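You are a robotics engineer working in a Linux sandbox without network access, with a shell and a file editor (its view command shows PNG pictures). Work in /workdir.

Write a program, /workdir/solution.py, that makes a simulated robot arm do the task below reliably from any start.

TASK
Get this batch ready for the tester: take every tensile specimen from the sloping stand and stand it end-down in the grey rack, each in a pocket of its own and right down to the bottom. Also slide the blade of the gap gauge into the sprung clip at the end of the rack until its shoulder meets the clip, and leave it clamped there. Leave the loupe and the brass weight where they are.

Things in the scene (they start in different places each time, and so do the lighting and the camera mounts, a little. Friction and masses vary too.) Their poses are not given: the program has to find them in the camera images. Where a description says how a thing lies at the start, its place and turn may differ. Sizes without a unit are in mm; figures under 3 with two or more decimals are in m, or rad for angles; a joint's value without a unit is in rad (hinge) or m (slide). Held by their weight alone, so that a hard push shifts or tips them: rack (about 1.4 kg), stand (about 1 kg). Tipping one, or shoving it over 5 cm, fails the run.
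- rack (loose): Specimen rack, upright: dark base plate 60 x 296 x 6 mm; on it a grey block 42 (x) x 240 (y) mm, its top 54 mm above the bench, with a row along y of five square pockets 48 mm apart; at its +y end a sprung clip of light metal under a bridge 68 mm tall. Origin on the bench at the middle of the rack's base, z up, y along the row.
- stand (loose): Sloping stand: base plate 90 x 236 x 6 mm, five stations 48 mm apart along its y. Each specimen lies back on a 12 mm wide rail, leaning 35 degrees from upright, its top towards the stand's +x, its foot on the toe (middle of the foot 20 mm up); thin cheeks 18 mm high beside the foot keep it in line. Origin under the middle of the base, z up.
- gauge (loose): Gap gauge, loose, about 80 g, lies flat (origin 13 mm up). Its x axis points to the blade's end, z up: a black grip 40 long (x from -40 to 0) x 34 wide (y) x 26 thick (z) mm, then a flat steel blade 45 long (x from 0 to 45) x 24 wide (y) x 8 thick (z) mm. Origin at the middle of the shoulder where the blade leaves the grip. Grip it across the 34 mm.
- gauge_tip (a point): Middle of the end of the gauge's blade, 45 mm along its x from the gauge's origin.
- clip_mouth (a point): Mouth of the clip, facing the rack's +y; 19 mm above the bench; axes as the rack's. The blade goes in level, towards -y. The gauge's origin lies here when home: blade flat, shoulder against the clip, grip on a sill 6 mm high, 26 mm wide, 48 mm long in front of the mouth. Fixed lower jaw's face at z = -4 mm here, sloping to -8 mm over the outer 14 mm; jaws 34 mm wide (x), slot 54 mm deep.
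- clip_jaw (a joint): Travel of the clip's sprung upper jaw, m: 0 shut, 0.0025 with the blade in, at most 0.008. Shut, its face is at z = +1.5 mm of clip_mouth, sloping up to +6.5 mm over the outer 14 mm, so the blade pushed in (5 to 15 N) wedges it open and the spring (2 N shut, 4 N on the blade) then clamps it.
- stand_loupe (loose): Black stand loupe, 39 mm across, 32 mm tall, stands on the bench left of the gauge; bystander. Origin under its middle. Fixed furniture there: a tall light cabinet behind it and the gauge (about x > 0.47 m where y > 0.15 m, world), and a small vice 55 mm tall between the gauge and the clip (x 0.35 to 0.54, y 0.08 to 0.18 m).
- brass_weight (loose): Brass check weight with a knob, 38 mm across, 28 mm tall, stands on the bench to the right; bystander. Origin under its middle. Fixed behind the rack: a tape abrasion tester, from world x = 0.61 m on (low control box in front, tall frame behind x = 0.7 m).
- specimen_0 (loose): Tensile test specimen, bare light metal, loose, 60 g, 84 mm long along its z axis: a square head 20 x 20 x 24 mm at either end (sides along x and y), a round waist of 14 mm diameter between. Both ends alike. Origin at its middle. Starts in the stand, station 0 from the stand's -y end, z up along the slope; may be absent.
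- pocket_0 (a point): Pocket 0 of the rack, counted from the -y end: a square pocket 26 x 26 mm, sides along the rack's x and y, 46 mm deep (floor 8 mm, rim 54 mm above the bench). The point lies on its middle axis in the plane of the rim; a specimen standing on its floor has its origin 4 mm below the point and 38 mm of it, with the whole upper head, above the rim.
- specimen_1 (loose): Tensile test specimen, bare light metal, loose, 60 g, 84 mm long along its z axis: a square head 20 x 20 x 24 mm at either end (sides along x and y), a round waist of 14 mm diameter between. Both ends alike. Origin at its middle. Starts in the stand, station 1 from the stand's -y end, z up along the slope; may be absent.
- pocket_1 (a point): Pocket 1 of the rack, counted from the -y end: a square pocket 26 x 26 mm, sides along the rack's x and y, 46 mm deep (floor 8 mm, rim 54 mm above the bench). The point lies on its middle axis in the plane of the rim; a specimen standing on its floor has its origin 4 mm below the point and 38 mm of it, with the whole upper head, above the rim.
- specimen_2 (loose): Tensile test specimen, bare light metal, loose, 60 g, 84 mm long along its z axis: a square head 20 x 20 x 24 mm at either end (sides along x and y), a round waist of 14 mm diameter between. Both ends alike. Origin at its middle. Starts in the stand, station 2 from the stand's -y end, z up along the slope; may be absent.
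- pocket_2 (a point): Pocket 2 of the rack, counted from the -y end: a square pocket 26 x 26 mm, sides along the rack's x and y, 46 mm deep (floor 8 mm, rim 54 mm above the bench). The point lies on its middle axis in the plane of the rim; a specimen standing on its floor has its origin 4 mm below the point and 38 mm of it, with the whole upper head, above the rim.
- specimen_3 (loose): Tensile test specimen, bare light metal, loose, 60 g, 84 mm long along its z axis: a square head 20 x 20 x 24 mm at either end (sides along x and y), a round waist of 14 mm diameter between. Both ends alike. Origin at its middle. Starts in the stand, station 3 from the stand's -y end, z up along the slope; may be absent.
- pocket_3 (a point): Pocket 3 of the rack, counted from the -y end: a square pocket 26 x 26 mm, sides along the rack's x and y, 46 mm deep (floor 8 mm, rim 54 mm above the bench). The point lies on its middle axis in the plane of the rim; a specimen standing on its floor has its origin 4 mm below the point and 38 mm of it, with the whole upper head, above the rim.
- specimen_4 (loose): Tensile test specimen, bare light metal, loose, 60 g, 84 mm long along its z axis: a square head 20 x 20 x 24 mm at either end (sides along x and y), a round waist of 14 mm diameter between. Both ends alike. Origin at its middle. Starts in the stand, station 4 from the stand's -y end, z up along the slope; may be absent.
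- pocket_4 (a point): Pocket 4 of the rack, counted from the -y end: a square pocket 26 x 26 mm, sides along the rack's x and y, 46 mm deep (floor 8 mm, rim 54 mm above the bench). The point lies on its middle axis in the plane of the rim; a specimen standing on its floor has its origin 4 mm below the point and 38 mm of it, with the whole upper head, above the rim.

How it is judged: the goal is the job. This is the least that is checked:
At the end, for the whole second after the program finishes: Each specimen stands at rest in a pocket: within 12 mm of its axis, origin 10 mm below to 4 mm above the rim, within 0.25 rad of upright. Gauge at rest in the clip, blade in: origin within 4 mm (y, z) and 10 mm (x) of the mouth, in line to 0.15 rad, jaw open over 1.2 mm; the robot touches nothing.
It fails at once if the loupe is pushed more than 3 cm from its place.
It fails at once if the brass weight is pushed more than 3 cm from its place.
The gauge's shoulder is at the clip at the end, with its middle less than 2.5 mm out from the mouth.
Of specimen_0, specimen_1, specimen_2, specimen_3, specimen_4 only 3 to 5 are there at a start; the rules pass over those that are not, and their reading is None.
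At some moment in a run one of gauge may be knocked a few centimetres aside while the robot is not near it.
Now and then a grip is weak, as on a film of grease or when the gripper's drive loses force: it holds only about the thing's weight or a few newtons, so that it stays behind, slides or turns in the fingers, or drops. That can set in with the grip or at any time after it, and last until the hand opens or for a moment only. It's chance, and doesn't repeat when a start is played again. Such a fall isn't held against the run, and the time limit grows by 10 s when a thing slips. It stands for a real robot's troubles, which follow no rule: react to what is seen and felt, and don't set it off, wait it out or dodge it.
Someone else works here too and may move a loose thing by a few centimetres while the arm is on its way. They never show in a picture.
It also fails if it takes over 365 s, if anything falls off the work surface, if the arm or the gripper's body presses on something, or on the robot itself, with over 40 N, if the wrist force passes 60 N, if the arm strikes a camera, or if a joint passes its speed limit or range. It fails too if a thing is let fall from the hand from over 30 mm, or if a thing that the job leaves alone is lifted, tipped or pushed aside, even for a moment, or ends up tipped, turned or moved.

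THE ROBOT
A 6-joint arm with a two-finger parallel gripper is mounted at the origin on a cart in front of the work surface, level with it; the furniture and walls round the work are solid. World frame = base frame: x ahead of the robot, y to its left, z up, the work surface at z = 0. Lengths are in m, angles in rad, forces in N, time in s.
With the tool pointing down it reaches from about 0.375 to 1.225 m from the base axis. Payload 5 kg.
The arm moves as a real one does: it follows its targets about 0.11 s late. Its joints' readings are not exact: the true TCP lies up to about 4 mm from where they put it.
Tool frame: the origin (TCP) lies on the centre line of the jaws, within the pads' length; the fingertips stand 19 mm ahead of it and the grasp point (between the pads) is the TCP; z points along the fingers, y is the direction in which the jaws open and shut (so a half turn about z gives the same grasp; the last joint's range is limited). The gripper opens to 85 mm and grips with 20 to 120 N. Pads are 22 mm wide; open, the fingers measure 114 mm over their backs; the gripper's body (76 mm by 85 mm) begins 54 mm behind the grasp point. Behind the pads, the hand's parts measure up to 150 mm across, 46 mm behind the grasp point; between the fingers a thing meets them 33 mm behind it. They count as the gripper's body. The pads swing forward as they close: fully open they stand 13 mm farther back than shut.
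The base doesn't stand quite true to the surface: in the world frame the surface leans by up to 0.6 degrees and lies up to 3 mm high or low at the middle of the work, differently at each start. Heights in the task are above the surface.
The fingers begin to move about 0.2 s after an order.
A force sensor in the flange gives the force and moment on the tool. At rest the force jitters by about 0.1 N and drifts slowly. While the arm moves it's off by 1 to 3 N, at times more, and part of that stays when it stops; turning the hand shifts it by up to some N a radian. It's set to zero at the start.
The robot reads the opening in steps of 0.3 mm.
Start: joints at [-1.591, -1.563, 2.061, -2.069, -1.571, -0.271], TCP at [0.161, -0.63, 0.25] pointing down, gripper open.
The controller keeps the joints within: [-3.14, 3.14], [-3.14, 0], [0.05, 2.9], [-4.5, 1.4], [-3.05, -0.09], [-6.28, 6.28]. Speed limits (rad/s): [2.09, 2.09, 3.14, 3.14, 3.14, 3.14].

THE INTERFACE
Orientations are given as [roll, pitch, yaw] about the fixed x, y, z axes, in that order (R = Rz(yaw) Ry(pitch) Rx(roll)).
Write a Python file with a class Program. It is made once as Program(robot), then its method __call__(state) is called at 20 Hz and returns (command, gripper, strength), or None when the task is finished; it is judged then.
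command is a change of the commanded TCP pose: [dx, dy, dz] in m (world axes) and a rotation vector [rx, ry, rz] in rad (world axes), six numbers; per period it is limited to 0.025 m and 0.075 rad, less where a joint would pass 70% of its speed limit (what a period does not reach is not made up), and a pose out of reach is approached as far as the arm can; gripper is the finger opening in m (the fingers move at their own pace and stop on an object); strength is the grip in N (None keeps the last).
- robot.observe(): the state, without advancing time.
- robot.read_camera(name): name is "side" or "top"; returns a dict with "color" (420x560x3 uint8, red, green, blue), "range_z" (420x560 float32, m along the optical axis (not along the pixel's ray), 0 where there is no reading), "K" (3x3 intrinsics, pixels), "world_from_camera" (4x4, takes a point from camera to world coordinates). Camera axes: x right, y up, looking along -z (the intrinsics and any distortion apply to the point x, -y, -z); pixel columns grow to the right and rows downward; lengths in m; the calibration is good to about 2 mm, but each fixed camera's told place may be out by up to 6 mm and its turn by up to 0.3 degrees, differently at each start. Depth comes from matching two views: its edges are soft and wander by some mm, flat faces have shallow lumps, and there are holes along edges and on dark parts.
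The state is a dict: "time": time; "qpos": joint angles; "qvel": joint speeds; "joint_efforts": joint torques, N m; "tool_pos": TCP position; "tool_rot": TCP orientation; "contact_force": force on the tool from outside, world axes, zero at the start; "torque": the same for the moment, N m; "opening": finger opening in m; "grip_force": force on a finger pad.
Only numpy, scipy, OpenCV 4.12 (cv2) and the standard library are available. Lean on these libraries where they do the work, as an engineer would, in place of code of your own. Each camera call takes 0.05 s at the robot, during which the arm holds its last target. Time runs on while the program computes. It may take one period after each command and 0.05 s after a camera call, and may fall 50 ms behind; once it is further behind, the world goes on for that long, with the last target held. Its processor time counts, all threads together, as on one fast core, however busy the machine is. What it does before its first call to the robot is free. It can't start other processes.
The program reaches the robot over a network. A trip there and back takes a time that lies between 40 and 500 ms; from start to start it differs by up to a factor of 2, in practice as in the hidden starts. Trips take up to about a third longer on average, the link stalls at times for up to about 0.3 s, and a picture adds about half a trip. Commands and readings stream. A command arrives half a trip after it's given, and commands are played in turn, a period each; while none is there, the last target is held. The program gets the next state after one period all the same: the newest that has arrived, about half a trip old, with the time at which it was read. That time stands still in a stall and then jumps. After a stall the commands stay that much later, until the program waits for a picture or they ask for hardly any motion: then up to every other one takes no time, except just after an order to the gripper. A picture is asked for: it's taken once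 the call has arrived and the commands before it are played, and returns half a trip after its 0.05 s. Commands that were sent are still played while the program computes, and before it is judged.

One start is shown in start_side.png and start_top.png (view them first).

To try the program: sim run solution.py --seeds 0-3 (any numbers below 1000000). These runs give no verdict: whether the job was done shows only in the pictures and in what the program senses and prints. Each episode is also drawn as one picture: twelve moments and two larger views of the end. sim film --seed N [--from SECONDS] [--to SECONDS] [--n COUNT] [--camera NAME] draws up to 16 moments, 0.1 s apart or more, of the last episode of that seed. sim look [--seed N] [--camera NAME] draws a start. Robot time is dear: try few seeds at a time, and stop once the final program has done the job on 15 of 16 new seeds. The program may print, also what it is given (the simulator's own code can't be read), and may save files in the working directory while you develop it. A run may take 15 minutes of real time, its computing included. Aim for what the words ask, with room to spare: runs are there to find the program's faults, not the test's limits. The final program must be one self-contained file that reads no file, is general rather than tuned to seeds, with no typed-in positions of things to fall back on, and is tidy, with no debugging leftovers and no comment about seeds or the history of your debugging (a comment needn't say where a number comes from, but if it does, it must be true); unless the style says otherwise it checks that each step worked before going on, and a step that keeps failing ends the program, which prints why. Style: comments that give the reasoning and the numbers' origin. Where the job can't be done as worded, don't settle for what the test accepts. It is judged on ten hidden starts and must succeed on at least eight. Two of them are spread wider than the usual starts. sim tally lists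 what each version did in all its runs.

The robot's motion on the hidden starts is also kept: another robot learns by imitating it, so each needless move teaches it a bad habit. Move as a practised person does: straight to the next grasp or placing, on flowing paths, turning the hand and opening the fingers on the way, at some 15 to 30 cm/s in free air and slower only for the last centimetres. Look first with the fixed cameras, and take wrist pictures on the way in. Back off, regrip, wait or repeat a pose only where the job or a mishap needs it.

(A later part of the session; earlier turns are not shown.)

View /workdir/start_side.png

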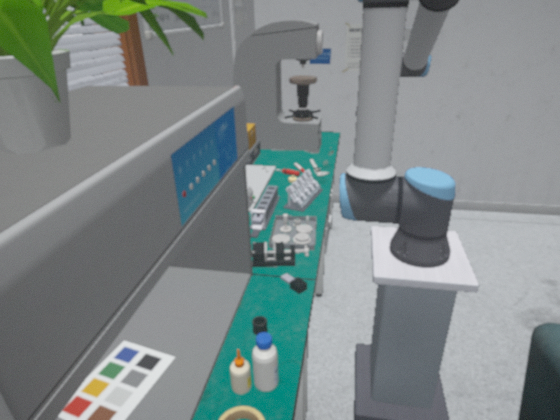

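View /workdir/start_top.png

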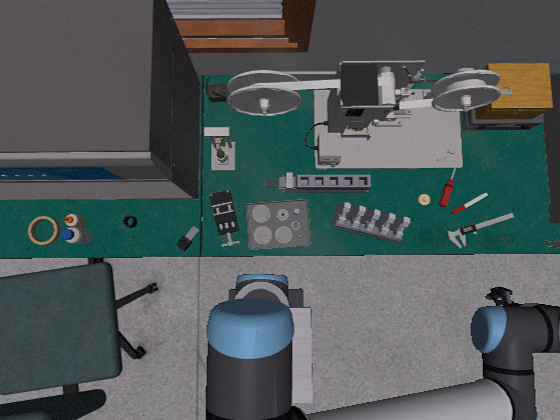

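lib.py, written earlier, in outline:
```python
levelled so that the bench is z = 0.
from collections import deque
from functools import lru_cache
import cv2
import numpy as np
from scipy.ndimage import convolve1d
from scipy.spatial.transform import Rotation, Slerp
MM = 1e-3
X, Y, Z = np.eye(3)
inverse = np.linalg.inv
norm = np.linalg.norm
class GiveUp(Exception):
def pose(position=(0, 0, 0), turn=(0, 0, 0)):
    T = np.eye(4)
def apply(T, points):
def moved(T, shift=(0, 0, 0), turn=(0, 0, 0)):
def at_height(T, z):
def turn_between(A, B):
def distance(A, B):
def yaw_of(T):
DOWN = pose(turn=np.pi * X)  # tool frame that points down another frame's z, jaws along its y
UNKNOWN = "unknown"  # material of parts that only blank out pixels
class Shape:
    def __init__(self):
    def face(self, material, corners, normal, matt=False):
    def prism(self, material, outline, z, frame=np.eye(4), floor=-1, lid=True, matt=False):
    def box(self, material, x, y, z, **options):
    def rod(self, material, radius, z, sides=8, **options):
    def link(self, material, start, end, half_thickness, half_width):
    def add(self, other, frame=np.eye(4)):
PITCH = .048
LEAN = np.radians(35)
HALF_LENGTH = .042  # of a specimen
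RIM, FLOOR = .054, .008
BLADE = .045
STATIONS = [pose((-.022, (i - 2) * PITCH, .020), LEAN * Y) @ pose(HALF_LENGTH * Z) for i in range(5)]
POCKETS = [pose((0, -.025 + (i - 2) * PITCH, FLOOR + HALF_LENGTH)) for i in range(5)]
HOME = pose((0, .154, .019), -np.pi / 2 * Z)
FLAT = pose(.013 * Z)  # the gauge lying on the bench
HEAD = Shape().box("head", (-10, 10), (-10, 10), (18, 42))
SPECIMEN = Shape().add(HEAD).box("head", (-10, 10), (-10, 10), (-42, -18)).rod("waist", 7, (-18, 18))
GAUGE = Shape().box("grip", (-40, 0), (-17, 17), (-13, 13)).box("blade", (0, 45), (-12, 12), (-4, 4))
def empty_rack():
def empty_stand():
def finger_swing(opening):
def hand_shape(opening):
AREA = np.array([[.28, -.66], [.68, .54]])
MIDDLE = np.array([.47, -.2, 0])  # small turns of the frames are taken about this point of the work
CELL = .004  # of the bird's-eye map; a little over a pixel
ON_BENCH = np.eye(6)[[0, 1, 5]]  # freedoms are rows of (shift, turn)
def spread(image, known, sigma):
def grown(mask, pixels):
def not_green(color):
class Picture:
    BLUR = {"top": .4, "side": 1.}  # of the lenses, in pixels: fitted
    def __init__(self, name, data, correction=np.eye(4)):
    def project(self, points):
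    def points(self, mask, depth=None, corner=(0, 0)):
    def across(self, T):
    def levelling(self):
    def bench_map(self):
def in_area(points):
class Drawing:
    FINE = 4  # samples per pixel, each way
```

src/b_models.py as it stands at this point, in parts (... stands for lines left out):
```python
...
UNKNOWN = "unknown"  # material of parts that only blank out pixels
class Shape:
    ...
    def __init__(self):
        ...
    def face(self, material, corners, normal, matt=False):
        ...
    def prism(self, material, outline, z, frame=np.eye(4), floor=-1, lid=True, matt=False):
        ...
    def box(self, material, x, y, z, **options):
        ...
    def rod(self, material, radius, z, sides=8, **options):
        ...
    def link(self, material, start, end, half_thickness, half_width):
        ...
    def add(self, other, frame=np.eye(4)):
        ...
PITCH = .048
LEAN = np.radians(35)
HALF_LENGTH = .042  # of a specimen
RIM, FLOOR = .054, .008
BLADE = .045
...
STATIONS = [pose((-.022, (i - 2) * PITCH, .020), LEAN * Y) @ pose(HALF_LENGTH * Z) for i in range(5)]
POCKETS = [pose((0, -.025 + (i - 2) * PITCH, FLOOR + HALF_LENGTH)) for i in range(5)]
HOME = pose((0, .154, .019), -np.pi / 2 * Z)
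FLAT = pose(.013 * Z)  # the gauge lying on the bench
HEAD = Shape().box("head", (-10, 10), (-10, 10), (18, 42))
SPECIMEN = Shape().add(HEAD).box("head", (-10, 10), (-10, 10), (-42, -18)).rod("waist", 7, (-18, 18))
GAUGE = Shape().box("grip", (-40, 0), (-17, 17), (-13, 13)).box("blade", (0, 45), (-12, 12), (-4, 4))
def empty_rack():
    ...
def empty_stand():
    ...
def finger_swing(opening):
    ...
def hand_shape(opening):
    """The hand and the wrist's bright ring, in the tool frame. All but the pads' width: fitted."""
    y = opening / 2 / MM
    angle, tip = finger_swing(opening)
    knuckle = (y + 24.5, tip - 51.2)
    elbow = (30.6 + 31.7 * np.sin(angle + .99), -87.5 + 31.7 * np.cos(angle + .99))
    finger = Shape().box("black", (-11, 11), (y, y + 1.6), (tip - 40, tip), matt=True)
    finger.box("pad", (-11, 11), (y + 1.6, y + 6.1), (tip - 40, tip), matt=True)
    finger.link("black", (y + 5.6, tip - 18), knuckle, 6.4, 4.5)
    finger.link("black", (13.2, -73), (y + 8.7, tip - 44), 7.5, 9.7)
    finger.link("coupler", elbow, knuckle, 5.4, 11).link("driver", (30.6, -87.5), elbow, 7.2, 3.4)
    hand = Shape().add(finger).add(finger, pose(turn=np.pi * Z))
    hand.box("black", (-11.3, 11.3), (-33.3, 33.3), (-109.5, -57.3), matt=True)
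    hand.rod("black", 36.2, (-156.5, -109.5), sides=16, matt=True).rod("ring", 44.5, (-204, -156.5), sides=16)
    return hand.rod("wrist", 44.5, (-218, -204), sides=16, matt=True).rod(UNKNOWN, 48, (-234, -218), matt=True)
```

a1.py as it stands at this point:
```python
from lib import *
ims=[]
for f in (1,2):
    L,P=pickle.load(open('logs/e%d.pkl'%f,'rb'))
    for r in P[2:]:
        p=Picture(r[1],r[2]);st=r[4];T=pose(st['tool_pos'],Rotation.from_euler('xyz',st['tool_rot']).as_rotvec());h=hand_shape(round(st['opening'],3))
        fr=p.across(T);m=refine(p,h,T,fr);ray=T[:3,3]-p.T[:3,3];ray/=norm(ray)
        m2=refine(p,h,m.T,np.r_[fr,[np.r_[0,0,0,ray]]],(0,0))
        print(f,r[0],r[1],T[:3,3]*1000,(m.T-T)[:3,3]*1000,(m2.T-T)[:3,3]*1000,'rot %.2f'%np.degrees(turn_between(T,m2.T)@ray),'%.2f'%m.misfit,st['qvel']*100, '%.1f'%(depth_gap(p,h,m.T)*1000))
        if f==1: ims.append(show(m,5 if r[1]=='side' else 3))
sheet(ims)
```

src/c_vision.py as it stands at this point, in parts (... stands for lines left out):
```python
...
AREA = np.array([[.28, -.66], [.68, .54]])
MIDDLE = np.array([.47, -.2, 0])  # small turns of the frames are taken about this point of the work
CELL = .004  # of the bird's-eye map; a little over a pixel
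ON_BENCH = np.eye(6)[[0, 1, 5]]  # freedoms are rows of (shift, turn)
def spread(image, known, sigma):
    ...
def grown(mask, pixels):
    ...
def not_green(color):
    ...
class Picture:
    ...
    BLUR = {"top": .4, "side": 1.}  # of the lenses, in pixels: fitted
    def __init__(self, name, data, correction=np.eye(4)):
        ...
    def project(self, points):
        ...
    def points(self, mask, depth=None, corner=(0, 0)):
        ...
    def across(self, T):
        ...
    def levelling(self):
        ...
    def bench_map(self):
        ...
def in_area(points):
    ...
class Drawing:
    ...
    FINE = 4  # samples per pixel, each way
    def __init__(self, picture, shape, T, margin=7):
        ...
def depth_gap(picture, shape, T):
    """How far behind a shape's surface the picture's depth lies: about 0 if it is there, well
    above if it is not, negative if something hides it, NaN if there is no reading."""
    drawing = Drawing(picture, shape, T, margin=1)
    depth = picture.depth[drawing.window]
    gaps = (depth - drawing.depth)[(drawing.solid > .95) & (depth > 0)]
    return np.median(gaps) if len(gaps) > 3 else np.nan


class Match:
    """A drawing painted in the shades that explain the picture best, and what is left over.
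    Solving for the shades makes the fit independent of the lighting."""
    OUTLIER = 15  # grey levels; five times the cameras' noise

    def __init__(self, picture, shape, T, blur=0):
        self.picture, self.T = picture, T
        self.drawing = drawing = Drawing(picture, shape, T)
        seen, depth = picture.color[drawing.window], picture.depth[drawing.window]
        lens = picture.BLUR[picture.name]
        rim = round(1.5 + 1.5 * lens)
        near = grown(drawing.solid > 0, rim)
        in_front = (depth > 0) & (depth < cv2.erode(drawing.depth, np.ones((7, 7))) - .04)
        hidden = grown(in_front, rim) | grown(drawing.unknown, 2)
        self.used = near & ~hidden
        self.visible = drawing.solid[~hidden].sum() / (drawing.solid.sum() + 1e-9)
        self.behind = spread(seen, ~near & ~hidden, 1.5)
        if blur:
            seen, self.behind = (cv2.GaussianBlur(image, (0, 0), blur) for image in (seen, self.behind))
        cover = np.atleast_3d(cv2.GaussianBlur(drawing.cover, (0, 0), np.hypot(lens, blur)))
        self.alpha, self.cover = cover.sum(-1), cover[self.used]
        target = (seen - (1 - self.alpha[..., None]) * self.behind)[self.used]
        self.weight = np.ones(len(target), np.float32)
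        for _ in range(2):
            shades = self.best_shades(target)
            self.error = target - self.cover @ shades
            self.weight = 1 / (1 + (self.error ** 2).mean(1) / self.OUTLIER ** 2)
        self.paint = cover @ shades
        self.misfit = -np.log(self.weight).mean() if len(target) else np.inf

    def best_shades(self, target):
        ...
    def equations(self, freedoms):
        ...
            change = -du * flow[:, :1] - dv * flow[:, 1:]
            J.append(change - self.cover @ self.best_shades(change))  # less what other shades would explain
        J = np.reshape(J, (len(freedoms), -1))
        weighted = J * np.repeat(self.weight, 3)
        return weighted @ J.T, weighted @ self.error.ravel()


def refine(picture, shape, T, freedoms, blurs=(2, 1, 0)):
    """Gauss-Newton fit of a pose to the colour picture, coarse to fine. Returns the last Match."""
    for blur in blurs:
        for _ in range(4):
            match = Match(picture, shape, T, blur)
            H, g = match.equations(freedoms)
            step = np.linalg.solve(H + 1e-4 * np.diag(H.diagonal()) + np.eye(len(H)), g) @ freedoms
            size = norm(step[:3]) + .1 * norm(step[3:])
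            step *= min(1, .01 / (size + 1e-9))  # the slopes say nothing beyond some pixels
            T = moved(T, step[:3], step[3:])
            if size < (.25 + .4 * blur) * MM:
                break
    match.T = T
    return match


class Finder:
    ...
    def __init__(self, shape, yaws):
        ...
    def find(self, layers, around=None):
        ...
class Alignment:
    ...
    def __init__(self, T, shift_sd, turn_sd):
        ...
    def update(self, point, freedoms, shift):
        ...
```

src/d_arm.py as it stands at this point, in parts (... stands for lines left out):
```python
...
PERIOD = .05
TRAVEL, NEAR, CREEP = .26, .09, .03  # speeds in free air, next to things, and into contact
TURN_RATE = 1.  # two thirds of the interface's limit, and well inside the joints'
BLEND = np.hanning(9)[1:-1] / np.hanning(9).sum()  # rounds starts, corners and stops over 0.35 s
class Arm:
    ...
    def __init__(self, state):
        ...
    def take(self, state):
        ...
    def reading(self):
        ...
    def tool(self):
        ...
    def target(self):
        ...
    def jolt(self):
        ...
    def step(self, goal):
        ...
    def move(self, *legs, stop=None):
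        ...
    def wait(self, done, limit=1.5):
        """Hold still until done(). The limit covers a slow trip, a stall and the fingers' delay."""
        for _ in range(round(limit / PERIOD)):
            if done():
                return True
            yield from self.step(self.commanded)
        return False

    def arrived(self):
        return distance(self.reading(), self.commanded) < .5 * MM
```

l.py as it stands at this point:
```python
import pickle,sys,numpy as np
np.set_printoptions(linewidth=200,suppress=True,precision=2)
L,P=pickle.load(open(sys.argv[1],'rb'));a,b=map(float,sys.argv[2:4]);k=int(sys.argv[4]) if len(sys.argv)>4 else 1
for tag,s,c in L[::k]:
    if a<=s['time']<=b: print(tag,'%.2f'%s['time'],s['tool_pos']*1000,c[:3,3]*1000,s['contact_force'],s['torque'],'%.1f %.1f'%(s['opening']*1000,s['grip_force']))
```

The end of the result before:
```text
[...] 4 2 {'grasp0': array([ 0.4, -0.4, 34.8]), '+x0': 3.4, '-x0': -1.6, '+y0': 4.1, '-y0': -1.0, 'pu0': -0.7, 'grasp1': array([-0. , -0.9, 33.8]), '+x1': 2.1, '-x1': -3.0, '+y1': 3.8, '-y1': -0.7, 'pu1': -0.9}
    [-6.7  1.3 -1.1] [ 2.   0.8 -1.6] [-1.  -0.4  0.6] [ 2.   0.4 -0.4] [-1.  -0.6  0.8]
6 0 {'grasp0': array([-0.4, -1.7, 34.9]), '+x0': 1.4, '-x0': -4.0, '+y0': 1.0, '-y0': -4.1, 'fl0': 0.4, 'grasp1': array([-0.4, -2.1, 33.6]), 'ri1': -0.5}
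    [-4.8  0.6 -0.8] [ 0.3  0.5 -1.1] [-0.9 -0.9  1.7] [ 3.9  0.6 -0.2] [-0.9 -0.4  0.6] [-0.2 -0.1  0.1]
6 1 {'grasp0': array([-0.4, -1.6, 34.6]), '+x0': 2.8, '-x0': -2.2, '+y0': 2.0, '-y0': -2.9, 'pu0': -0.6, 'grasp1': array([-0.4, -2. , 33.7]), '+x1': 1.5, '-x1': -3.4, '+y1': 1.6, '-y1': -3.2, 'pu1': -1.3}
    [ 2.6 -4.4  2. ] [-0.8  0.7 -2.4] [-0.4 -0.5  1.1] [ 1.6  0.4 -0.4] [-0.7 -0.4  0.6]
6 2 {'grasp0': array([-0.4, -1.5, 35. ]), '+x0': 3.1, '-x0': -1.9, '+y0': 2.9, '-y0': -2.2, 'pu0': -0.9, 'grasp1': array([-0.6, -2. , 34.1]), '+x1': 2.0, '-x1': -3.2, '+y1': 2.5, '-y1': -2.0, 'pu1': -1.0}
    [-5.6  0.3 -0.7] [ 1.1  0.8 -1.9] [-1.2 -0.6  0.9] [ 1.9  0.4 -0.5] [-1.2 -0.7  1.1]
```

```bash
cd /workdir; python3 - <<'E'
s=open('src/b_models.py').read()
a=s.index("    knuckle = (y + 24.5");
s=s[:a]+'''    knuckle = (y + 22.7, tip - 47.4)
    elbow = (30.6 + 31.7 * np.sin(angle + .99), -82.9 + 31.7 * np.cos(angle + .99))
    finger = Shape().box("black", (-11, 11), (y, y + 1.6), (tip - 35, tip - 1.4), matt=True)
    finger.box("pad", (-11, 11), (y + 1.6, y + 6), (tip - 35, tip - 1.4), matt=True)
    finger.link("black", (y + 3.9, tip - 5.7), knuckle, 4.3, 5.5)
    finger.link("black", (13.2, -73), (y + 9.9, tip - 36.6), 8.2, 7.9)
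    finger.link("coupler", elbow, knuckle, 6.9, 9.3).link("driver", (30.6, -82.9), elbow, 8.6, 4.1)
    hand = Shape().add(finger).add(finger, pose(turn=np.pi * Z))
    hand.box("black", (-8.5, 8.5), (-38.2, 38.2), (-109.1, -50.9), matt=True)
    hand.rod("black", 35.5, (-151.1, -109.1), sides=16, matt=True)
    hand.rod("ring", 29.6, (-160.6, -151.1), sides=16).rod("ring", 45, (-202.2, -160.6), sides=16)
    return hand.rod("wrist", 43.6, (-240, -202.2), sides=16, matt=True).rod(UNKNOWN, 45, (-250, -240), matt=True)


'''
open('src/b_models.py','w').write(s)
E
tail -n 11 lib.py > libtail.py; cat src/[a-d]*.py libtail.py > lib.py; cat > a3.py <<'E'
from lib import *
ims=[]
for f in (0,1,2):
    L,P=pickle.load(open('logs/e%d.pkl'%f,'rb'))
    for r in P[2:]:
        if r[0]=='carry' and r[1]=='side':
            p=pic(r);T=r[5]@inverse(pose(.033*Z)@DOWN);d=Drawing(p,SPECIMEN,T,12)
            c=np.clip(p.color[d.window]*1.3,0,255).astype(np.uint8)[...,::-1];z=p.depth[d.window]
            h=cv2.applyColorMap(np.clip((z-d.depth[d.solid>.9].mean()+.08)/.35*255,0,255).astype(np.uint8),cv2.COLORMAP_TURBO);h[z==0]=0
            im=cv2.resize(np.hstack([c,h]),None,fx=9,fy=9,interpolation=cv2.INTER_NEAREST);s=cv2.resize(np.hstack([d.solid*0,d.solid]),None,fx=9,fy=9)>.5
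            im[grown(s,1)&~s]=255;ims.append(im)
sheet(ims)
E
python3 a3.py
```

View /workdir/top.png

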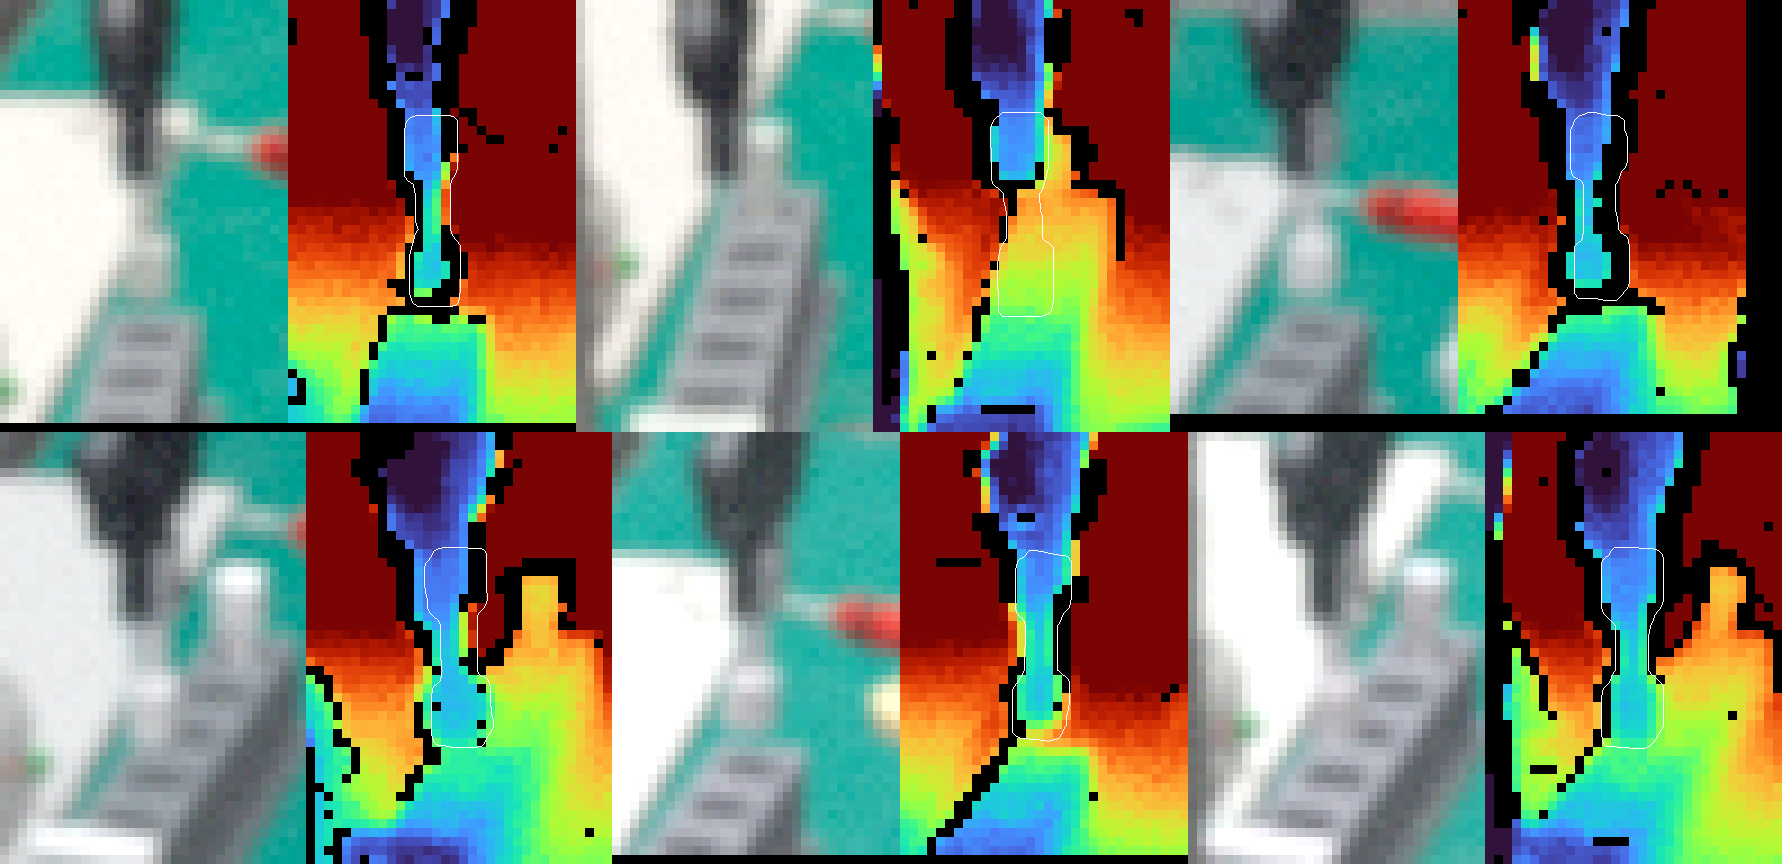

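```bash
cd /workdir; cat > a4.py <<'E'
from lib import *
L,P=pickle.load(open('logs/e1.pkl','rb'));p=Picture('top',P[0][2]);p.T=p.levelling()@p.T
Q=p.points(p.depth>0)
for y0 in np.arange(-.6,.25,.05):
    m=(Q[:,1]>y0)&(Q[:,1]<y0+.05)&(Q[:,0]>.6)
    print('%.2f'%y0,[int(np.sort(np.r_[Q[m&(Q[:,2]>h),0],[9]*4])[3]*1000) for h in(.012,.04,.08,.12,.18,.25,.35,.45)])
m=(Q[:,1]>-.15)&(Q[:,1]<.06)&(Q[:,0]>.33)&(Q[:,0]<.5);print(np.sort(Q[m,2])[-10:]*1000)
g=not_green(p.color)==0;G=p.points(g&(p.depth>0));print(np.percentile(G[:,0],[.1,1])*1000)
E
python3 a4.py
python3 - <<'E'
s=open('src/c_vision.py').read()
s=s.replace("def __init__(self, picture, shape, T, blur=0):","def __init__(self, picture, shape, T, blur=0, backdrop=None):")
s=s.replace("        self.behind = spread(seen, ~near & ~hidden, 1.5)\n","        self.behind = backdrop.color[drawing.window] if backdrop else spread(seen, ~near & ~hidden, 1.5)\n")
s=s.replace('''    Solving for the shades makes the fit independent of the lighting."""''','''    Solving for the shades makes the fit independent of the lighting. What lies behind the shape
    is taken from a backdrop, an earlier picture without it, or else guessed from around it."""''')
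s=s.replace("freedoms, blurs=(2, 1, 0)):","freedoms, blurs=(2, 1, 0), backdrop=None):").replace("Match(picture, shape, T, blur)","Match(picture, shape, T, blur, backdrop)")
open('src/c_vision.py','w').write(s)
s=open('src/d_arm.py').read()
a=s.index("    def arrived")
s=s[:a]+'''    def pause(self, seconds):
        yield from self.wait(lambda: False, seconds)

    def feel(self, direction, start, end, force):
        """Creep along a direction until the TCP has passed `end`, both ends being distances from
        the origin along it. Returns True if something pushed back with `force` on the way.

        Hard contact builds 14 N/mm (measured) and is reported some 0.35 s late, too late to stop.
        So the command is never let more than LEAD ahead of the last place known to be free, which
        is `start` at first and then the place last reported; that holds through a stall as well."""
        rest = np.median(self.forces, axis=0)
        for _ in range(round(MAX_FEEL / PERIOD)):
            reached = self.tool()[:3, 3] @ direction
            if (rest - self.forces[-1]) @ direction > force:
                return True
            if reached > end:
                break
            ahead = max(start, reached) + LEAD - self.target()[:3, 3] @ direction
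            goal = moved(self.target(), np.clip(ahead, 0, CREEP * PERIOD) * direction)
            yield from self.step(inverse(self.base.T) @ goal)
        else:
            return True
        return False


'''
s=s.replace("BLEND =","LEAD = 2.3 * MM  # about 30 N at worst, half of what the wrist may take\nMAX_FEEL = 12.  # s; a creep that takes longer is stuck\nBLEND =")
open('src/d_arm.py','w').write(s)
E
cat > src/e_scene.py <<'E'
# --------------------------------------------------------------------------------------- scene

class Holder:
    """The rack or the stand: where it is, and which of its places hold a specimen."""

    def __init__(self, name, body, places, likely):
        self.name, self.body, self.places = name, body, places
        self.T, self.full = None, set(likely)
        self.finder = Finder(self.shape(), np.arange(-.6, .61, .05))

    def shape(self):
        shape = Shape().add(self.body)
        for i in self.full:
            shape.add(SPECIMEN, self.places[i])
        return shape

    def place(self, i):
        return self.T @ self.places[i]

    def locate(self, top, layers):
        """Find it in a top picture, and count its specimens as far as they can be seen."""
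        T, _ = self.finder.find(layers, self.T)
        if T is None:
            return False
        T = refine(top, self.shape(), T, ON_BENCH, (2, 1)).T
        full, before = set(self.full), self.full
        for i, place in enumerate(self.places):
            # Measured: under 10 mm with a specimen there, over 35 mm without.
            gap = depth_gap(top, HEAD, T @ place)
            if gap > .02:
                full.discard(i)
            elif gap > -.012:
                full.add(i)
        self.full = full
        match = refine(top, self.shape(), T, ON_BENCH, (1, 0))
        note("locate", self.name, match.T[:2, 3] * 1e3, yaw_of(match.T), match.misfit, match.visible, full)
        if match.misfit > GOOD_FIT or match.visible < .5:
            self.full = before
            return False
        self.T = match.T
        return True


def in_place(side, shape, T):
    """Whether the side camera still sees a thing where it is taken to be."""
    match = refine(side, shape, T, side.across(T), (1.5, 0))
    note("in_place", (match.T - T)[:3, 3] * 1e3, match.misfit, match.visible)
    return distance(match.T, T) < 3 * MM and match.misfit < FAIR_FIT


def grip_seen(side, backdrop, tool, opening, held, shape, core):
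    """How a thing lies in the hand, given how it was gripped. The pads fix three freedoms; it can
    slide between them and turn about their normal. `core` is points inside the thing."""
    # The depth picture finds gross slips: count core points that it shows, less those it sees through.
    turns = Rotation.from_rotvec(np.outer(np.radians(np.arange(-100, 101, 2.5)), Y)).as_matrix()
    slides = np.outer(np.arange(-.021, .031, .003), Z)
    points = np.einsum("tij,spj->tspi", turns, apply(held, core) + slides[:, None])
    pixels, depths = side.project(apply(tool, points))
    u, v = np.moveaxis(np.round(pixels).astype(int), -1, 0)
    seen = side.depth[v.clip(0, side.depth.shape[0] - 1), u.clip(0, side.depth.shape[1] - 1)]
    gap = seen - depths + .01
    clear = (seen > 0) & ((abs(points[..., 0]) > .014) | (points[..., 2] > .02))  # of the fingers
    score = (clear * ((abs(gap) < .025) * 1. - (gap > .035))).sum(-1)
    score = cv2.GaussianBlur(score, (0, 0), 1)
    t, s = np.unravel_index(score.argmax(), score.shape)
    gross = pose(turn=Rotation.from_matrix(turns[t]).as_rotvec()) @ pose(slides[s]) @ held

    # Colour settles the rest. The fingers are blanked out, and the pivot is the middle of the pads.
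    half = opening / 2 / MM
    fingers = Shape()
    for side_y in (-1, 1):
        fingers.box(UNKNOWN, (-11, 11), (side_y * half, side_y * (half + 7)), (-60, 17), matt=True)
    freedoms = np.array([np.r_[tool[:3, 2], 0, 0, 0], np.r_[0, 0, 0, tool[:3, 1]]])
    options = []
    for guess in (held, gross):
        match = refine(side, Shape().add(shape, guess), tool, freedoms, (1, 0), backdrop)
        options.append(inverse(tool) @ match.T @ guess)
    return gross, options


E
cat > src/f_task.py <<'E'
# ---------------------------------------------------------------------------------------- task

GOOD_FIT, FAIR_FIT = .6, .8
SPECIMEN_GRIP = pose(.032 * Z) @ DOWN  # the pads cover the upper head; the tips stay 9 mm over the rim
GAUGE_GRIP = pose((-.017, 0, .010)) @ DOWN  # the tips stay 5 mm over the bench and 6 mm from the clip
SPECIMEN_OPENING = .034  # 7 mm clear of the head, and as much of the neighbours
GAUGE_OPENING = .050
CARRY = .185  # TCP height at which a hanging specimen clears the others, 95 mm tall, by 15 mm
GAUGE_CARRY = .10  # likewise for the gauge over the vice, 55 mm tall
CORNER = np.array([.41, .11])  # keeps the wrist, 60 mm in radius, off the cabinet's corner
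# Where the arm waits to leave the top camera a clear view: at the far right, or beside the clip.
LOOKOUT_RIGHT, LOOKOUT_LEFT = np.array([.30, -.58, .22]), np.array([.39, .12, .18])


class Mishap(Exception):
    """A step went wrong; the hand is empty, and the scene needs a fresh look."""


class Program:
    def __init__(self, robot):
        self.robot = robot
        self.rack = Holder("rack", empty_rack(), POCKETS, [])
        self.stand = Holder("stand", empty_stand(), STATIONS, range(5))
        self.gauge_finder = Finder(Shape().add(GAUGE, FLAT), np.arange(-np.pi, np.pi, .17))
        self.gauge = None
        self.arm = None
        self.level, self.side_camera = np.eye(4), None
        self.hand_seen = False
        self.job = self.work()

    def __call__(self, state):
        if self.arm is None:
            self.arm = Arm(state)
        self.arm.take(state)
        try:
            return next(self.job, None)
        except GiveUp as reason:
            print("Stopped:", reason)
            return None

    # ---- looking

    def look(self, name):
        data = self.robot.read_camera(name)
        self.arm.take(self.robot.observe())
        return Picture(name, data, self.level if name == "top" else self.side_camera.T)

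    def halt_and_look(self, name):
        yield from self.arm.pause(.15)  # the arm runs 0.11 s behind its commands
        return self.look(name)

    def first_look(self):
        top = self.look("top")
        data = self.robot.read_camera("side")
        self.level, side_level = top.levelling(), Picture("side", data).levelling()
        top.T = self.level @ top.T
        self.side_camera = Alignment(side_level, (.006, .006, .002), (.002, .002, .004))
        lean = (turn_between(np.eye(4), self.level) + turn_between(np.eye(4), side_level)) / 2
        self.arm.base = Alignment(pose(MIDDLE, lean) @ pose(-MIDDLE), (.006, .006, .003), (.002, .002, .003))
        layers = top.bench_map()
        for holder in (self.stand, self.rack):
            if not holder.locate(top, layers):
                raise GiveUp(f"cannot find the {holder.name}")
        self.find_gauge(top, layers)
        side = Picture("side", data, side_level)
        for shape, T in (self.stand.shape(), self.stand.T), (self.rack.shape(), self.rack.T), (GAUGE, self.gauge):
            freedoms = side.across(T)
            match = refine(side, shape, T, freedoms)
            note("register", (match.T - T)[:3, 3] * 1e3, match.misfit)
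            if match.misfit < FAIR_FIT:
                side.T = self.side_camera.update(T[:3, 3], freedoms, (T - match.T)[:3, 3]) @ side.T

    def find_gauge(self, picture, layers):
        T, error = self.gauge_finder.find(layers, self.gauge)
        match = refine(picture, GAUGE, T @ FLAT, ON_BENCH)
        note("gauge", picture.name, match.T[:2, 3] * 1e3, yaw_of(match.T), error * 1e3, match.misfit, match.visible)
        self.gauge = match.T
        return True

    def sight_hand(self, picture):
        T = self.arm.tool()
        freedoms = picture.across(T)
        match = refine(picture, hand_shape(round(self.arm.state["opening"], 3)), T, freedoms, (1, 0) if self.hand_seen else (2, 1, 0))
        note("hand", picture.name, (match.T - T)[:3, 3] * 1e3, match.misfit, match.visible)
        self.arm.base.update(T[:3, 3], freedoms, (match.T - T)[:3, 3])

    def watch(self, side, holders, top=None):
        lost = [h for h in holders if not in_place(side, h.shape(), h.T)]
        if lost:
            top = top or self.look("top")
            layers = top.bench_map()
            for holder in lost:
                if not holder.locate(top, layers):
                    raise GiveUp("lost " + holder.name)
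        return lost

    def close(self, width, strength):
        arm = self.arm
        arm.opening, arm.strength = 0, strength
        yield from arm.wait(lambda: arm.state["grip_force"] > 10 or arm.state["opening"] < width - .008)
        note("closed", arm.state["opening"], arm.state["grip_force"])

    def release(self, width, opening):
        arm = self.arm
        arm.opening = opening
        yield from arm.wait(lambda: arm.state["opening"] > width + .002)

    def work(self):
        arm = self.arm
        self.first_look()
        out = []
        while self.stand.full:
            i = min(self.stand.full)
            arm.opening = SPECIMEN_OPENING
            hover = self.stand.place(i) @ SPECIMEN_GRIP @ pose(-.05 * Z)
            top, legs = None, []
            if not self.hand_seen:
                yield from arm.move((moved(hover, turn=-.35 * Z), TRAVEL))
                top = yield from self.halt_and_look("top")
                self.sight_hand(top)
                side = self.look("side")
            else:
                yield from arm.move(*out, (hover, TRAVEL))
                side = yield from self.halt_and_look("side")
            self.sight_hand(side)
            self.watch(side, [self.stand, self.rack], top)
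            grasp = self.stand.place(i) @ SPECIMEN_GRIP
            self.hand_seen = True
            yield from arm.move((grasp @ pose(-.037 * Z), NEAR), (grasp, NEAR))
            yield from self.close(.02, 20)
            self.stand.full.discard(i)
            k = min(set(range(5)) - self.rack.full)
            held = inverse(SPECIMEN_GRIP)
            seat = self.rack.place(k) @ SPECIMEN_GRIP
            yield from arm.move((grasp @ pose(-.02 * Z), NEAR), (grasp @ pose(-.125 * Z), TRAVEL), (at_height(seat, CARRY), TRAVEL))
            note("TAG inhand", arm.state["opening"], arm.state["grip_force"])
            side = yield from self.halt_and_look("side")
            self.sight_hand(side)
            self.watch(side, [self.rack])
            seat = self.rack.place(k) @ SPECIMEN_GRIP
            rim = seat[2, 3] + RIM - FLOOR
            yield from arm.move((at_height(seat, CARRY - .02), TRAVEL / 2), (at_height(seat, rim + .008), TRAVEL / 2), (at_height(seat, rim + .001), CREEP))
            if (yield from arm.feel(-Z, -rim - .0015, -rim + .002, 4)):
                yield from arm.move((at_height(seat, CARRY), NEAR))
                raise GiveUp("rim")
            yield from arm.move((moved(seat, .007 * Z), NEAR), (moved(seat, .0015 * Z), CREEP))
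            yield from self.release(.02, SPECIMEN_OPENING)
            self.rack.full.add(k)
            out = [(moved(seat, .045 * Z), TRAVEL * .7)]
        note("TAG gauge")
        hover = at_height(self.gauge @ GAUGE_GRIP, .075)
        corner = hover.copy()
        corner[:3, 3] = *CORNER, .14
        arm.opening = SPECIMEN_OPENING
        yield from arm.move((moved(seat, .06 * Z), TRAVEL * .7), (corner, TRAVEL), (hover, TRAVEL))
        arm.opening = GAUGE_OPENING
        side = yield from self.halt_and_look("side")
        self.sight_hand(side)
        if not in_place(side, GAUGE, self.gauge):
            self.find_gauge(side, side.bench_map())
        grasp = self.gauge @ GAUGE_GRIP
        yield from arm.move((moved(grasp, .04 * Z), NEAR), (grasp, NEAR))
        yield from self.close(.034, 40)
        top = self.look("top")
        self.rack.locate(top, top.bench_map())

        def at_clip(out, up=.0024, dip=.07):
            return self.rack.T @ HOME @ pose((-out, 0, up), dip * Y) @ GAUGE_GRIP
        corner = moved(grasp, turn=turn_between(grasp, at_clip(0)) / 2)
        corner[:3, 3] = *CORNER, GAUGE_CARRY
        yield from arm.move((at_height(grasp, GAUGE_CARRY - .01), TRAVEL * .7), (corner, TRAVEL), (at_height(at_clip(.053), .085), TRAVEL))
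        note("TAG ingauge", arm.state["opening"], arm.state["grip_force"])
        side = yield from self.halt_and_look("side")
        self.sight_hand(side)
        in_place(side, self.rack.shape(), self.rack.T)
        yield from arm.move((at_clip(.053), NEAR))
        yield from arm.pause(.5)
        f0, trace = np.mean(list(arm.forces)[-3:], 0), []

        def rec():
            H = self.rack.T @ HOME
            trace.append(np.r_[(inverse(H) @ arm.tool() @ inverse(GAUGE_GRIP))[0, 3] * 1e3, (arm.forces[-1] - f0) @ H[:3, :3]])
            return norm(trace[-1][1:]) > 30
        yield from arm.move((at_clip(.043), .02), (at_clip(.031, .002, 0), .02), (at_clip(.005, .0015, 0), .02), (at_clip(-.004, .001, 0), .008), stop=rec)
        yield from arm.wait(rec, .4)
        print(np.array(trace)[::3].T.round(1))
        yield from self.release(.034, GAUGE_OPENING)
        away = arm.target()
        away[:3, 3] = LOOKOUT_LEFT
        yield from arm.move((moved(arm.target(), .06 * Z), TRAVEL * .7), (away, TRAVEL))
        note("TAG end")
        top = yield from self.halt_and_look("top")
        self.rack.locate(top, top.bench_map())
        self.look("side")
E
cat > devtail.py <<'E'


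import pickle,os,time
np.set_printoptions(linewidth=220,suppress=True,precision=2)
DEV=dict(tag='',prog=None)
def note(*a):
    if str(a[0]).startswith('TAG'): DEV['tag']=a[0][4:]
    p=DEV['prog']
    print('%.1f'%(p.arm.state['time'] if p else 0),*[('%.3f'%x if isinstance(x,(float,np.floating)) else x) for x in a])
Base=Program
class Program(Base):
    def __init__(s,robot):
        s.log=[];s.pics=[];DEV['prog']=s;s.file=None
        class R:
            def observe(_): return robot.observe()
            def read_camera(_,n):
                d=robot.read_camera(n);st=robot.observe();a=s.arm
                T=Picture(n,d,s.level if n=='top' else s.side_camera.T if s.side_camera else np.eye(4)).T
                tool=a.base and a.base.T@pose(st['tool_pos'],Rotation.from_euler('xyz',st['tool_rot']).as_rotvec())
                s.pics.append((DEV['tag'],n,d,T,st,tool,dict(rack=s.rack.T,stand=s.stand.T,gauge=s.gauge,rf=set(s.rack.full),sf=set(s.stand.full))))
                if s.file is None:
                    s.file='/workdir/logs/r%04d.pkl'%(int(d['world_from_camera'][0,3]*1e6)%10000);print(s.file);s.f=open(s.file,'wb')
                pickle.dump((s.log,s.pics[-1:]),s.f);s.log=[];s.f.flush()
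                return d
        Base.__init__(s,R())
    def __call__(s,st):
        c=Base.__call__(s,st);s.log.append((DEV['tag'],st,s.arm.commanded))
        if c is None or norm(s.arm.jolt())>15: pickle.dump((s.log,[]),s.f);s.log=[];s.f.flush()
        return c
E
cat >> libtail.py <<'E'
def note(*a): print(*[('%.3f'%x if isinstance(x,(float,np.floating)) else x) for x in a])
def load(f):
    L,P=[],[];h=open(f if '/' in f else 'logs/r%s.pkl'%f,'rb')
    try:
        while 1: a,b=pickle.load(h);L+=a;P+=b
    except EOFError: return L,P
E
cat > mk.sh <<'E'
cat src/*.py devtail.py > dev.py; cat src/*.py libtail.py > lib.py
E
sed -i "s/L,P=pickle.load(open(sys.argv\[1\],'rb'))/from lib import load;L,P=load(sys.argv[1])/" l.py pv.py
sh mk.sh; sim run dev.py --seeds 2,3,5
```

```text
-0.60 [612, 756, 756, 756, 756, 771, 959, 9000]
-0.55 [615, 772, 772, 772, 772, 772, 958, 9000]
-0.50 [613, 763, 763, 790, 813, 842, 958, 9000]
-0.45 [612, 746, 746, 746, 782, 789, 958, 9000]
-0.40 [614, 715, 716, 716, 716, 717, 958, 9000]
-0.35 [614, 713, 713, 713, 713, 719, 959, 9000]
-0.30 [614, 627, 638, 716, 717, 718, 959, 9000]
-0.25 [611, 615, 628, 716, 717, 720, 960, 9000]
-0.20 [616, 622, 638, 793, 793, 793, 950, 9000]
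-0.15 [604, 774, 774, 774, 774, 774, 943, 9000]
-0.10 [771, 771, 771, 771, 771, 771, 946, 9000]
-0.05 [744, 744, 744, 744, 744, 770, 972, 9000]
0.00 [772, 772, 772, 772, 772, 772, 969, 9000]
0.05 [644, 688, 688, 688, 771, 772, 971, 9000]
0.10 [617, 634, 647, 650, 695, 967, 970, 9000]
0.15 [626, 687, 687, 687, 931, 966, 971, 9000]
0.20 [600, 600, 600, 600, 600, 600, 600, 600]
[38.8 39.3 39.5 41.1 42.1 43.6 43.7 44.1 44.7 46.1]
[324.9 329.1]
seed 2: ran (48.89 s, 1.27 s of it while the program computed)
  peaks (forces smoothed over 0.04 s; joint_speed as a share of its limit): {'wrist_N': 8.52, 'joint_speed': 0.32}; upsets: ['rack was moved 19 mm at 3.3 s', 'gauge knocked at 45.9 s']
  printed:
    /workdir/logs/r9305.pkl
    0.3 locate stand [ 421.77 -327.61] -0.171 0.251 1.000 {0, 2, 4}
    0.3 locate rack [ 547.05 -306.16] -0.066 0.228 1.000 set()
    0.3 gauge top [421.96 383.58] 0.203 5.322 0.281 1.000
    0.3 register [ 4.71  1.8  -2.7 ] 0.292
    0.3 register [ 0.22  0.71 -1.36] 0.468
    0.3 register [-2.62 -1.59  1.16] 0.373
    3.7 hand top [ 4.14 -3.81  1.68] 0.388 0.348
    4.1 hand side [-0.87 -0.43  0.86] 0.412 0.908
    4.1 in_place [ 0.16 -0.15  0.34] 0.284 0.986
    4.1 in_place [14.08  0.1   5.27] 0.542 1.000
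    4.1 locate rack [ 563.68 -315.4 ] -0.067 0.270 0.932 set()
    6.0 closed 0.020 26.532
    7.5 TAG inhand 0.020 26.459
    8.1 hand side [-1.73 -0.97  1.95] 0.262 0.751
    8.1 in_place [ 0.17 -0.04  0.15] 0.583 0.999
    13.0 hand side [ 1.79  0.42 -0.44] 0.464 0.882
    13.0 in_place [ 0.09 -0.05  0.12] 0.290 0.979
    13.0 in_place [ 0.02 -0.03  0.08] 0.566 0.987
    14.5 closed 0.020 26.175
    16.1 TAG inhand 0.020 26.187
    16.7 hand side [-1.3  -0.49  0.71] 0.302 0.761
    16.7 in_place [-0.33 -0.31  0.5 ] 0.531 0.976
    21.6 hand side [ 1.32  0.36 -0.35] 0.388 0.774
    21.6 in_place [ 0.16 -0.03  0.09] 0.259 0.968
    21.6 in_place [ 1.63  0.75 -0.87] 0.493 0.819
    23.2 closed 0.020 25.925
    24.8 TAG inhand 0.020 25.946
    25.3 hand side [-0.69 -0.27  0.39] 0.215 0.767
    25.3 in_place [-0.49 -0.51  0.84] 0.531 0.969
    28.5 TAG gauge
    32.8 hand side [ 0.69  0.17 -0.06] 0.503 0.712
    32.8 in_place [ 0.05 -0.36  0.41] 0.368 0.913
    34.3 closed 0.033 40.418
    34.7 locate rack [ 563.51 -315.73] -0.068 0.297 1.000 {0, 1, 2}
    37.6 TAG ingauge 0.033 40.458
    38.3 hand side [ 0.65 -0.39  1.08] 0.718 0.454
    38.3 in_place [-1.54 -0.89  1.2 ] 0.455 0.627
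    [[-53.  -53.  -53.  -52.7 -51.2 -49.1 -45.1 -42.5 -39.6 -36.7 -33.2 -30.2 -27.1 -24.1 -21.6 -18.2 -15.4 -12.2  -9.2  -6.3  -4.6  -3.3  -2.   -0.8   0.2   1.6   2.7   3.5]
     [ -0.1  -0.1   0.4   0.    0.   -0.5  -0.4  -4.1  -4.1  -4.5  -3.9  -4.6  -4.1  -4.1  -4.   -4.8  -4.8  -4.2  -3.7  -4.2  -3.9  -4.3  -4.2  -4.3  -4.7  -5.3  -4.4  -4.6]
     [ -0.1   0.   -0.4  -0.1   0.1   0.2   0.1  -0.2   0.4  -0.1  -0.7   0.   -0.2  -0.2  -1.   -0.3  -0.9  -0.1   0.7  -0.1  -0.1  -0.1  -0.3   0.1  -0.    0.2   0.4  -0.2]
     [  0.3  -0.2  -0.2  -0.    0.   -0.3  -0.7   1.5   1.    0.6   1.6   0.8   0.6   0.9   0.4   1.1   0.9   1.2   1.5   1.4   1.1   1.    1.2   1.    1.    0.8   1.2   1.2]]
    46.3 TAG end
    46.9 locate rack [ 561.14 -363.4 ] -0.063 0.372 1.000 {0, 1, 2}
seed 3: ran (52.27 s, 1.23 s of it while the program computed)
  peaks (forces smoothed over 0.04 s; joint_speed as a share of its limit): {'wrist_N': 9.35, 'joint_speed': 0.32}; upsets: ['rack was moved 25 mm at 2.9 s', 'gauge knocked at 49.8 s']
  printed:
    /workdir/logs/r3245.pkl
    0.2 locate stand [ 411.48 -342.62] -0.125 0.260 1.000 {0, 1, 2, 3}
    0.2 locate rack [ 552.11 -228.78] 0.015 0.309 1.000 set()
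    0.2 gauge top [408.86 324.54] -0.246 5.931 0.284 1.000
    0.2 register [-0.75  1.75 -3.84] 0.221
    0.2 register [-0.12  0.09 -0.23] 0.496
    0.2 register [0.92 0.01 0.21] 0.344
    3.4 hand top [ 0.29 -8.8   2.85] 0.440 0.328
    3.6 hand side [-0.18 -1.12  2.96] 0.305 0.897
    3.6 in_place [-0.12  0.05 -0.12] 0.214 0.976
    3.6 in_place [-0.73 -1.05  1.7 ] 1.130 1.000
    3.6 locate rack [ 539.71 -207.35] 0.013 0.352 1.000 set()
    5.5 closed 0.020 25.627
    7.0 TAG inhand 0.020 23.108
    7.5 hand side [-0.92 -0.11 -0.22] 0.184 0.762
    7.5 in_place [ 0.21 -0.02  0.12] 0.326 0.984
    12.1 hand side [1.09 0.01 0.37] 0.308 0.875
    12.1 in_place [-0.19  0.09 -0.23] 0.187 0.975
    12.1 in_place [-0.02 -0.06  0.11] 0.289 0.987
    13.5 closed 0.020 18.192
    15.1 TAG inhand 0.020 25.755
    15.6 hand side [-0.88 -0.07 -0.3 ] 0.188 0.766
    15.6 in_place [ 0.03 -0.05  0.1 ] 0.279 0.970
    20.1 hand side [ 1.3   0.27 -0.21] 0.357 0.876
    20.1 in_place [-0.03  0.1  -0.22] 0.214 0.978
    20.1 in_place [ 0.13 -0.08  0.21] 0.342 0.992
    21.6 closed 0.020 25.999
    23.2 TAG inhand 0.020 25.816
    23.6 hand side [-0.8  -0.16 -0.02] 0.232 0.782
    23.6 in_place [ 0.16 -0.1   0.25] 0.289 0.963
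    28.2 hand side [0.98 0.07 0.2 ] 0.285 0.878
    28.2 in_place [-0.3   0.04 -0.16] 0.211 0.974
    28.2 in_place [ 0.08 -0.08  0.19] 0.360 0.994
    29.6 closed 0.020 26.211
    31.2 TAG inhand 0.020 26.043
    31.7 hand side [-0.71  0.02 -0.46] 0.280 0.787
    31.7 in_place [ 0.17 -0.13  0.32] 0.243 0.951
    34.6 TAG gauge
    37.8 hand side [ 2.99  1.84 -1.67] 0.339 0.752
    37.8 in_place [ 0.8  -0.08  0.28] 0.347 0.940
    39.2 closed 0.033 40.197
    39.5 locate rack [ 539.53 -207.51] 0.012 0.433 1.000 {0, 1, 2, 3}
    41.9 TAG ingauge 0.033 29.372
    42.4 hand side [-1.9  -0.74  0.44] 0.555 0.637
    42.4 in_place [-0.6  -0.51  0.71] 0.210 0.443
    [[-53.  -53.  -53.  -52.  -49.7 -46.8 -43.6 -40.6 -37.3 -34.5 -31.1 -28.3 -25.2 -22.1 -19.1 -16.3 -13.3 -10.1  -7.2  -5.2  -3.6  -2.3  -1.2   0.    1.3   2.5   3.5   3.9]
     [  0.    0.    0.2  -0.4  -0.5  -0.7  -0.4  -0.7  -0.3  -0.7  -2.8  -4.2  -3.7  -3.6  -4.   -4.2  -4.4  -4.5  -3.8  -4.2  -4.4  -4.2  -4.3  -4.9  -4.8  -5.3  -5.   -5. ]
     [  0.1   0.2  -0.   -0.2   0.3  -0.2   0.2   0.5  -0.5   0.5   0.8   0.2   0.1  -0.1   0.4   0.4  -0.2   0.1   0.5   0.5   0.3   0.2   0.4   0.1  -0.4  -0.3  -0.2  -0.3]
     [ -0.1  -0.3  -0.3  -0.5  -0.3  -1.   -1.1  -0.6  -1.   -1.2  -0.6   1.3   2.    1.9   2.6   2.4   2.4   3.4   3.5   3.6   4.9   4.8   4.9   5.7   6.4   7.1   7.7   8. ]]
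    50.0 TAG end
    50.4 locate rack [ 540.17 -241.28] 0.012 0.533 1.000 {0, 1, 2, 3}
seed 5: ran (63.87 s, 1.47 s of it while the program computed)
  peaks (forces smoothed over 0.04 s; joint_speed as a share of its limit): {'wrist_N': 14.07, 'joint_speed': 0.31}; upsets: ['gauge knocked at 21.6 s']
  printed:
    /workdir/logs/r1016.pkl
    0.3 locate stand [ 400.69 -344.64] -0.153 0.272 1.000 {0, 1, 2, 3, 4}
    0.3 locate rack [ 559.62 -194.01] -0.038 0.279 1.000 set()
    0.3 gauge top [383.54 264.69] -0.500 5.694 0.156 1.000
    0.3 register [ 2.43  0.62 -0.86] 0.249
    0.3 register [-0.37  0.07 -0.29] 0.568
    0.3 register [-3.33 -0.78  0.45] 0.487
    3.6 hand top [-1.59 -3.43  0.95] 0.364 0.356
    4.0 hand side [-0.58 -0.87  2.21] 0.434 0.908
    4.0 in_place [ 0.6   0.11 -0.13] 0.257 0.982
    4.0 in_place [-0.35  0.12 -0.36] 0.499 0.848
    5.7 closed 0.020 18.657
    7.2 TAG inhand 0.020 25.957
    7.8 hand side [-0.48 -0.2   0.3 ] 0.212 0.786
    7.8 in_place [-0.29  0.17 -0.44] 0.525 0.811
    12.6 hand side [ 2.06  0.32 -0.27] 0.380 0.884
    12.6 in_place [ 0.48  0.23 -0.4 ] 0.244 0.990
    12.6 in_place [-0.29  0.09 -0.29] 0.519 0.848
    14.1 closed 0.020 26.096
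    15.7 TAG inhand 0.000 0.000
    16.2 hand side [-1.16 -0.52  0.78] 0.296 0.785
    16.2 in_place [-0.47  0.14 -0.46] 0.558 0.823
    21.3 hand side [ 1.12  0.33 -0.51] 0.428 0.881
    21.3 in_place [ 0.3   0.33 -0.64] 0.357 0.982
    21.3 in_place [-0.08  0.16 -0.34] 0.588 0.835
    22.8 closed 0.020 18.797
    24.4 TAG inhand 0.000 0.000
    24.9 hand side [-0.11 -0.22  0.53] 0.304 0.786
    24.9 in_place [-0.41  0.12 -0.39] 0.558 0.839
    29.9 hand side [ 1.    0.23 -0.26] 0.445 0.882
    29.9 in_place [ 0.09  0.5  -1.05] 0.430 0.987
    29.9 in_place [ 0.72  0.25 -0.2 ] 0.602 0.832
    31.4 closed 0.020 19.010
    33.0 TAG inhand 0.020 26.355
    33.5 hand side [-0.66 -0.29  0.39] 0.429 0.709
    33.5 in_place [-0.42  0.14 -0.44] 0.483 0.829
    38.5 hand side [ 1.87  0.43 -0.43] 0.439 0.854
    38.5 in_place [-0.01  0.45 -0.96] 0.521 0.987
    38.5 in_place [ 0.1   0.26 -0.47] 0.560 0.824
    40.1 closed 0.020 26.807
    41.7 TAG inhand 0.020 26.679
    42.2 hand side [-0.91 -0.42  0.54] 0.441 0.570
    42.2 in_place [-0.13  0.24 -0.51] 0.513 0.811
    45.4 TAG gauge
    48.3 hand side [ 3.64  0.72 -0.48] 0.534 0.780
    48.3 in_place [16.03 -3.82  7.49] 0.339 0.885
    48.3 gauge side [449.75 248.32] -0.362 9.832 0.385 0.996
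    50.6 closed 0.034 38.050
    51.0 locate rack [ 559.48 -194.09] -0.039 0.314 1.000 {0, 3, 4}
    53.1 TAG ingauge 0.034 38.652
    53.6 hand side [1.9  0.11 0.69] 0.627 0.259
    53.6 in_place [-0.63 -0.08 -0.1 ] 0.456 0.469
    [[-53.1 -53.  -53.  -52.6 -50.7 -48.1 -44.8 -42.  -38.9 -35.7 -32.9 -29.5 -26.4 -23.4 -20.4 -17.4 -14.4 -11.6  -8.4  -6.   -4.1  -2.9  -1.6  -0.4   0.7   1.9   2.9   3.7]
     [  0.2   0.4   0.5   0.5  -0.1   0.4   0.1   0.5  -0.6  -0.9  -2.7  -2.6  -2.1  -2.8  -2.5  -2.2  -2.7  -3.3  -3.5  -3.9  -4.   -4.   -4.2  -4.5  -6.3  -7.3  -6.9  -6.5]
     [  0.2   0.   -0.4   0.4  -0.3   0.1  -0.5  -0.6  -0.7  -0.5  -0.5  -0.4  -0.4   0.3  -0.3  -0.4  -0.2  -0.2  -0.6  -0.1  -0.5  -0.4  -0.1  -0.2  -0.4  -0.7  -0.6  -0.5]
     [ -0.3  -0.1  -0.2   0.1  -0.3  -0.6  -0.   -0.3  -0.5  -0.2  -1.8  -1.1  -0.4  -0.5  -0.2  -0.3   0.9   1.3   2.9   3.3   4.7   5.8   6.7   7.5   9.6  11.   12.   12.5]]
    61.4 TAG end
    61.9 locate rack [ 559.5  -197.62] -0.040 0.379 1.000 {0, 3, 4}
seed 2 drawn, picture: /workdir/pics/film_20_2.png
seed 3 drawn, picture: /workdir/pics/film_20_3.png
seed 5 drawn, picture: /workdir/pics/film_20_5.png
3 run
```

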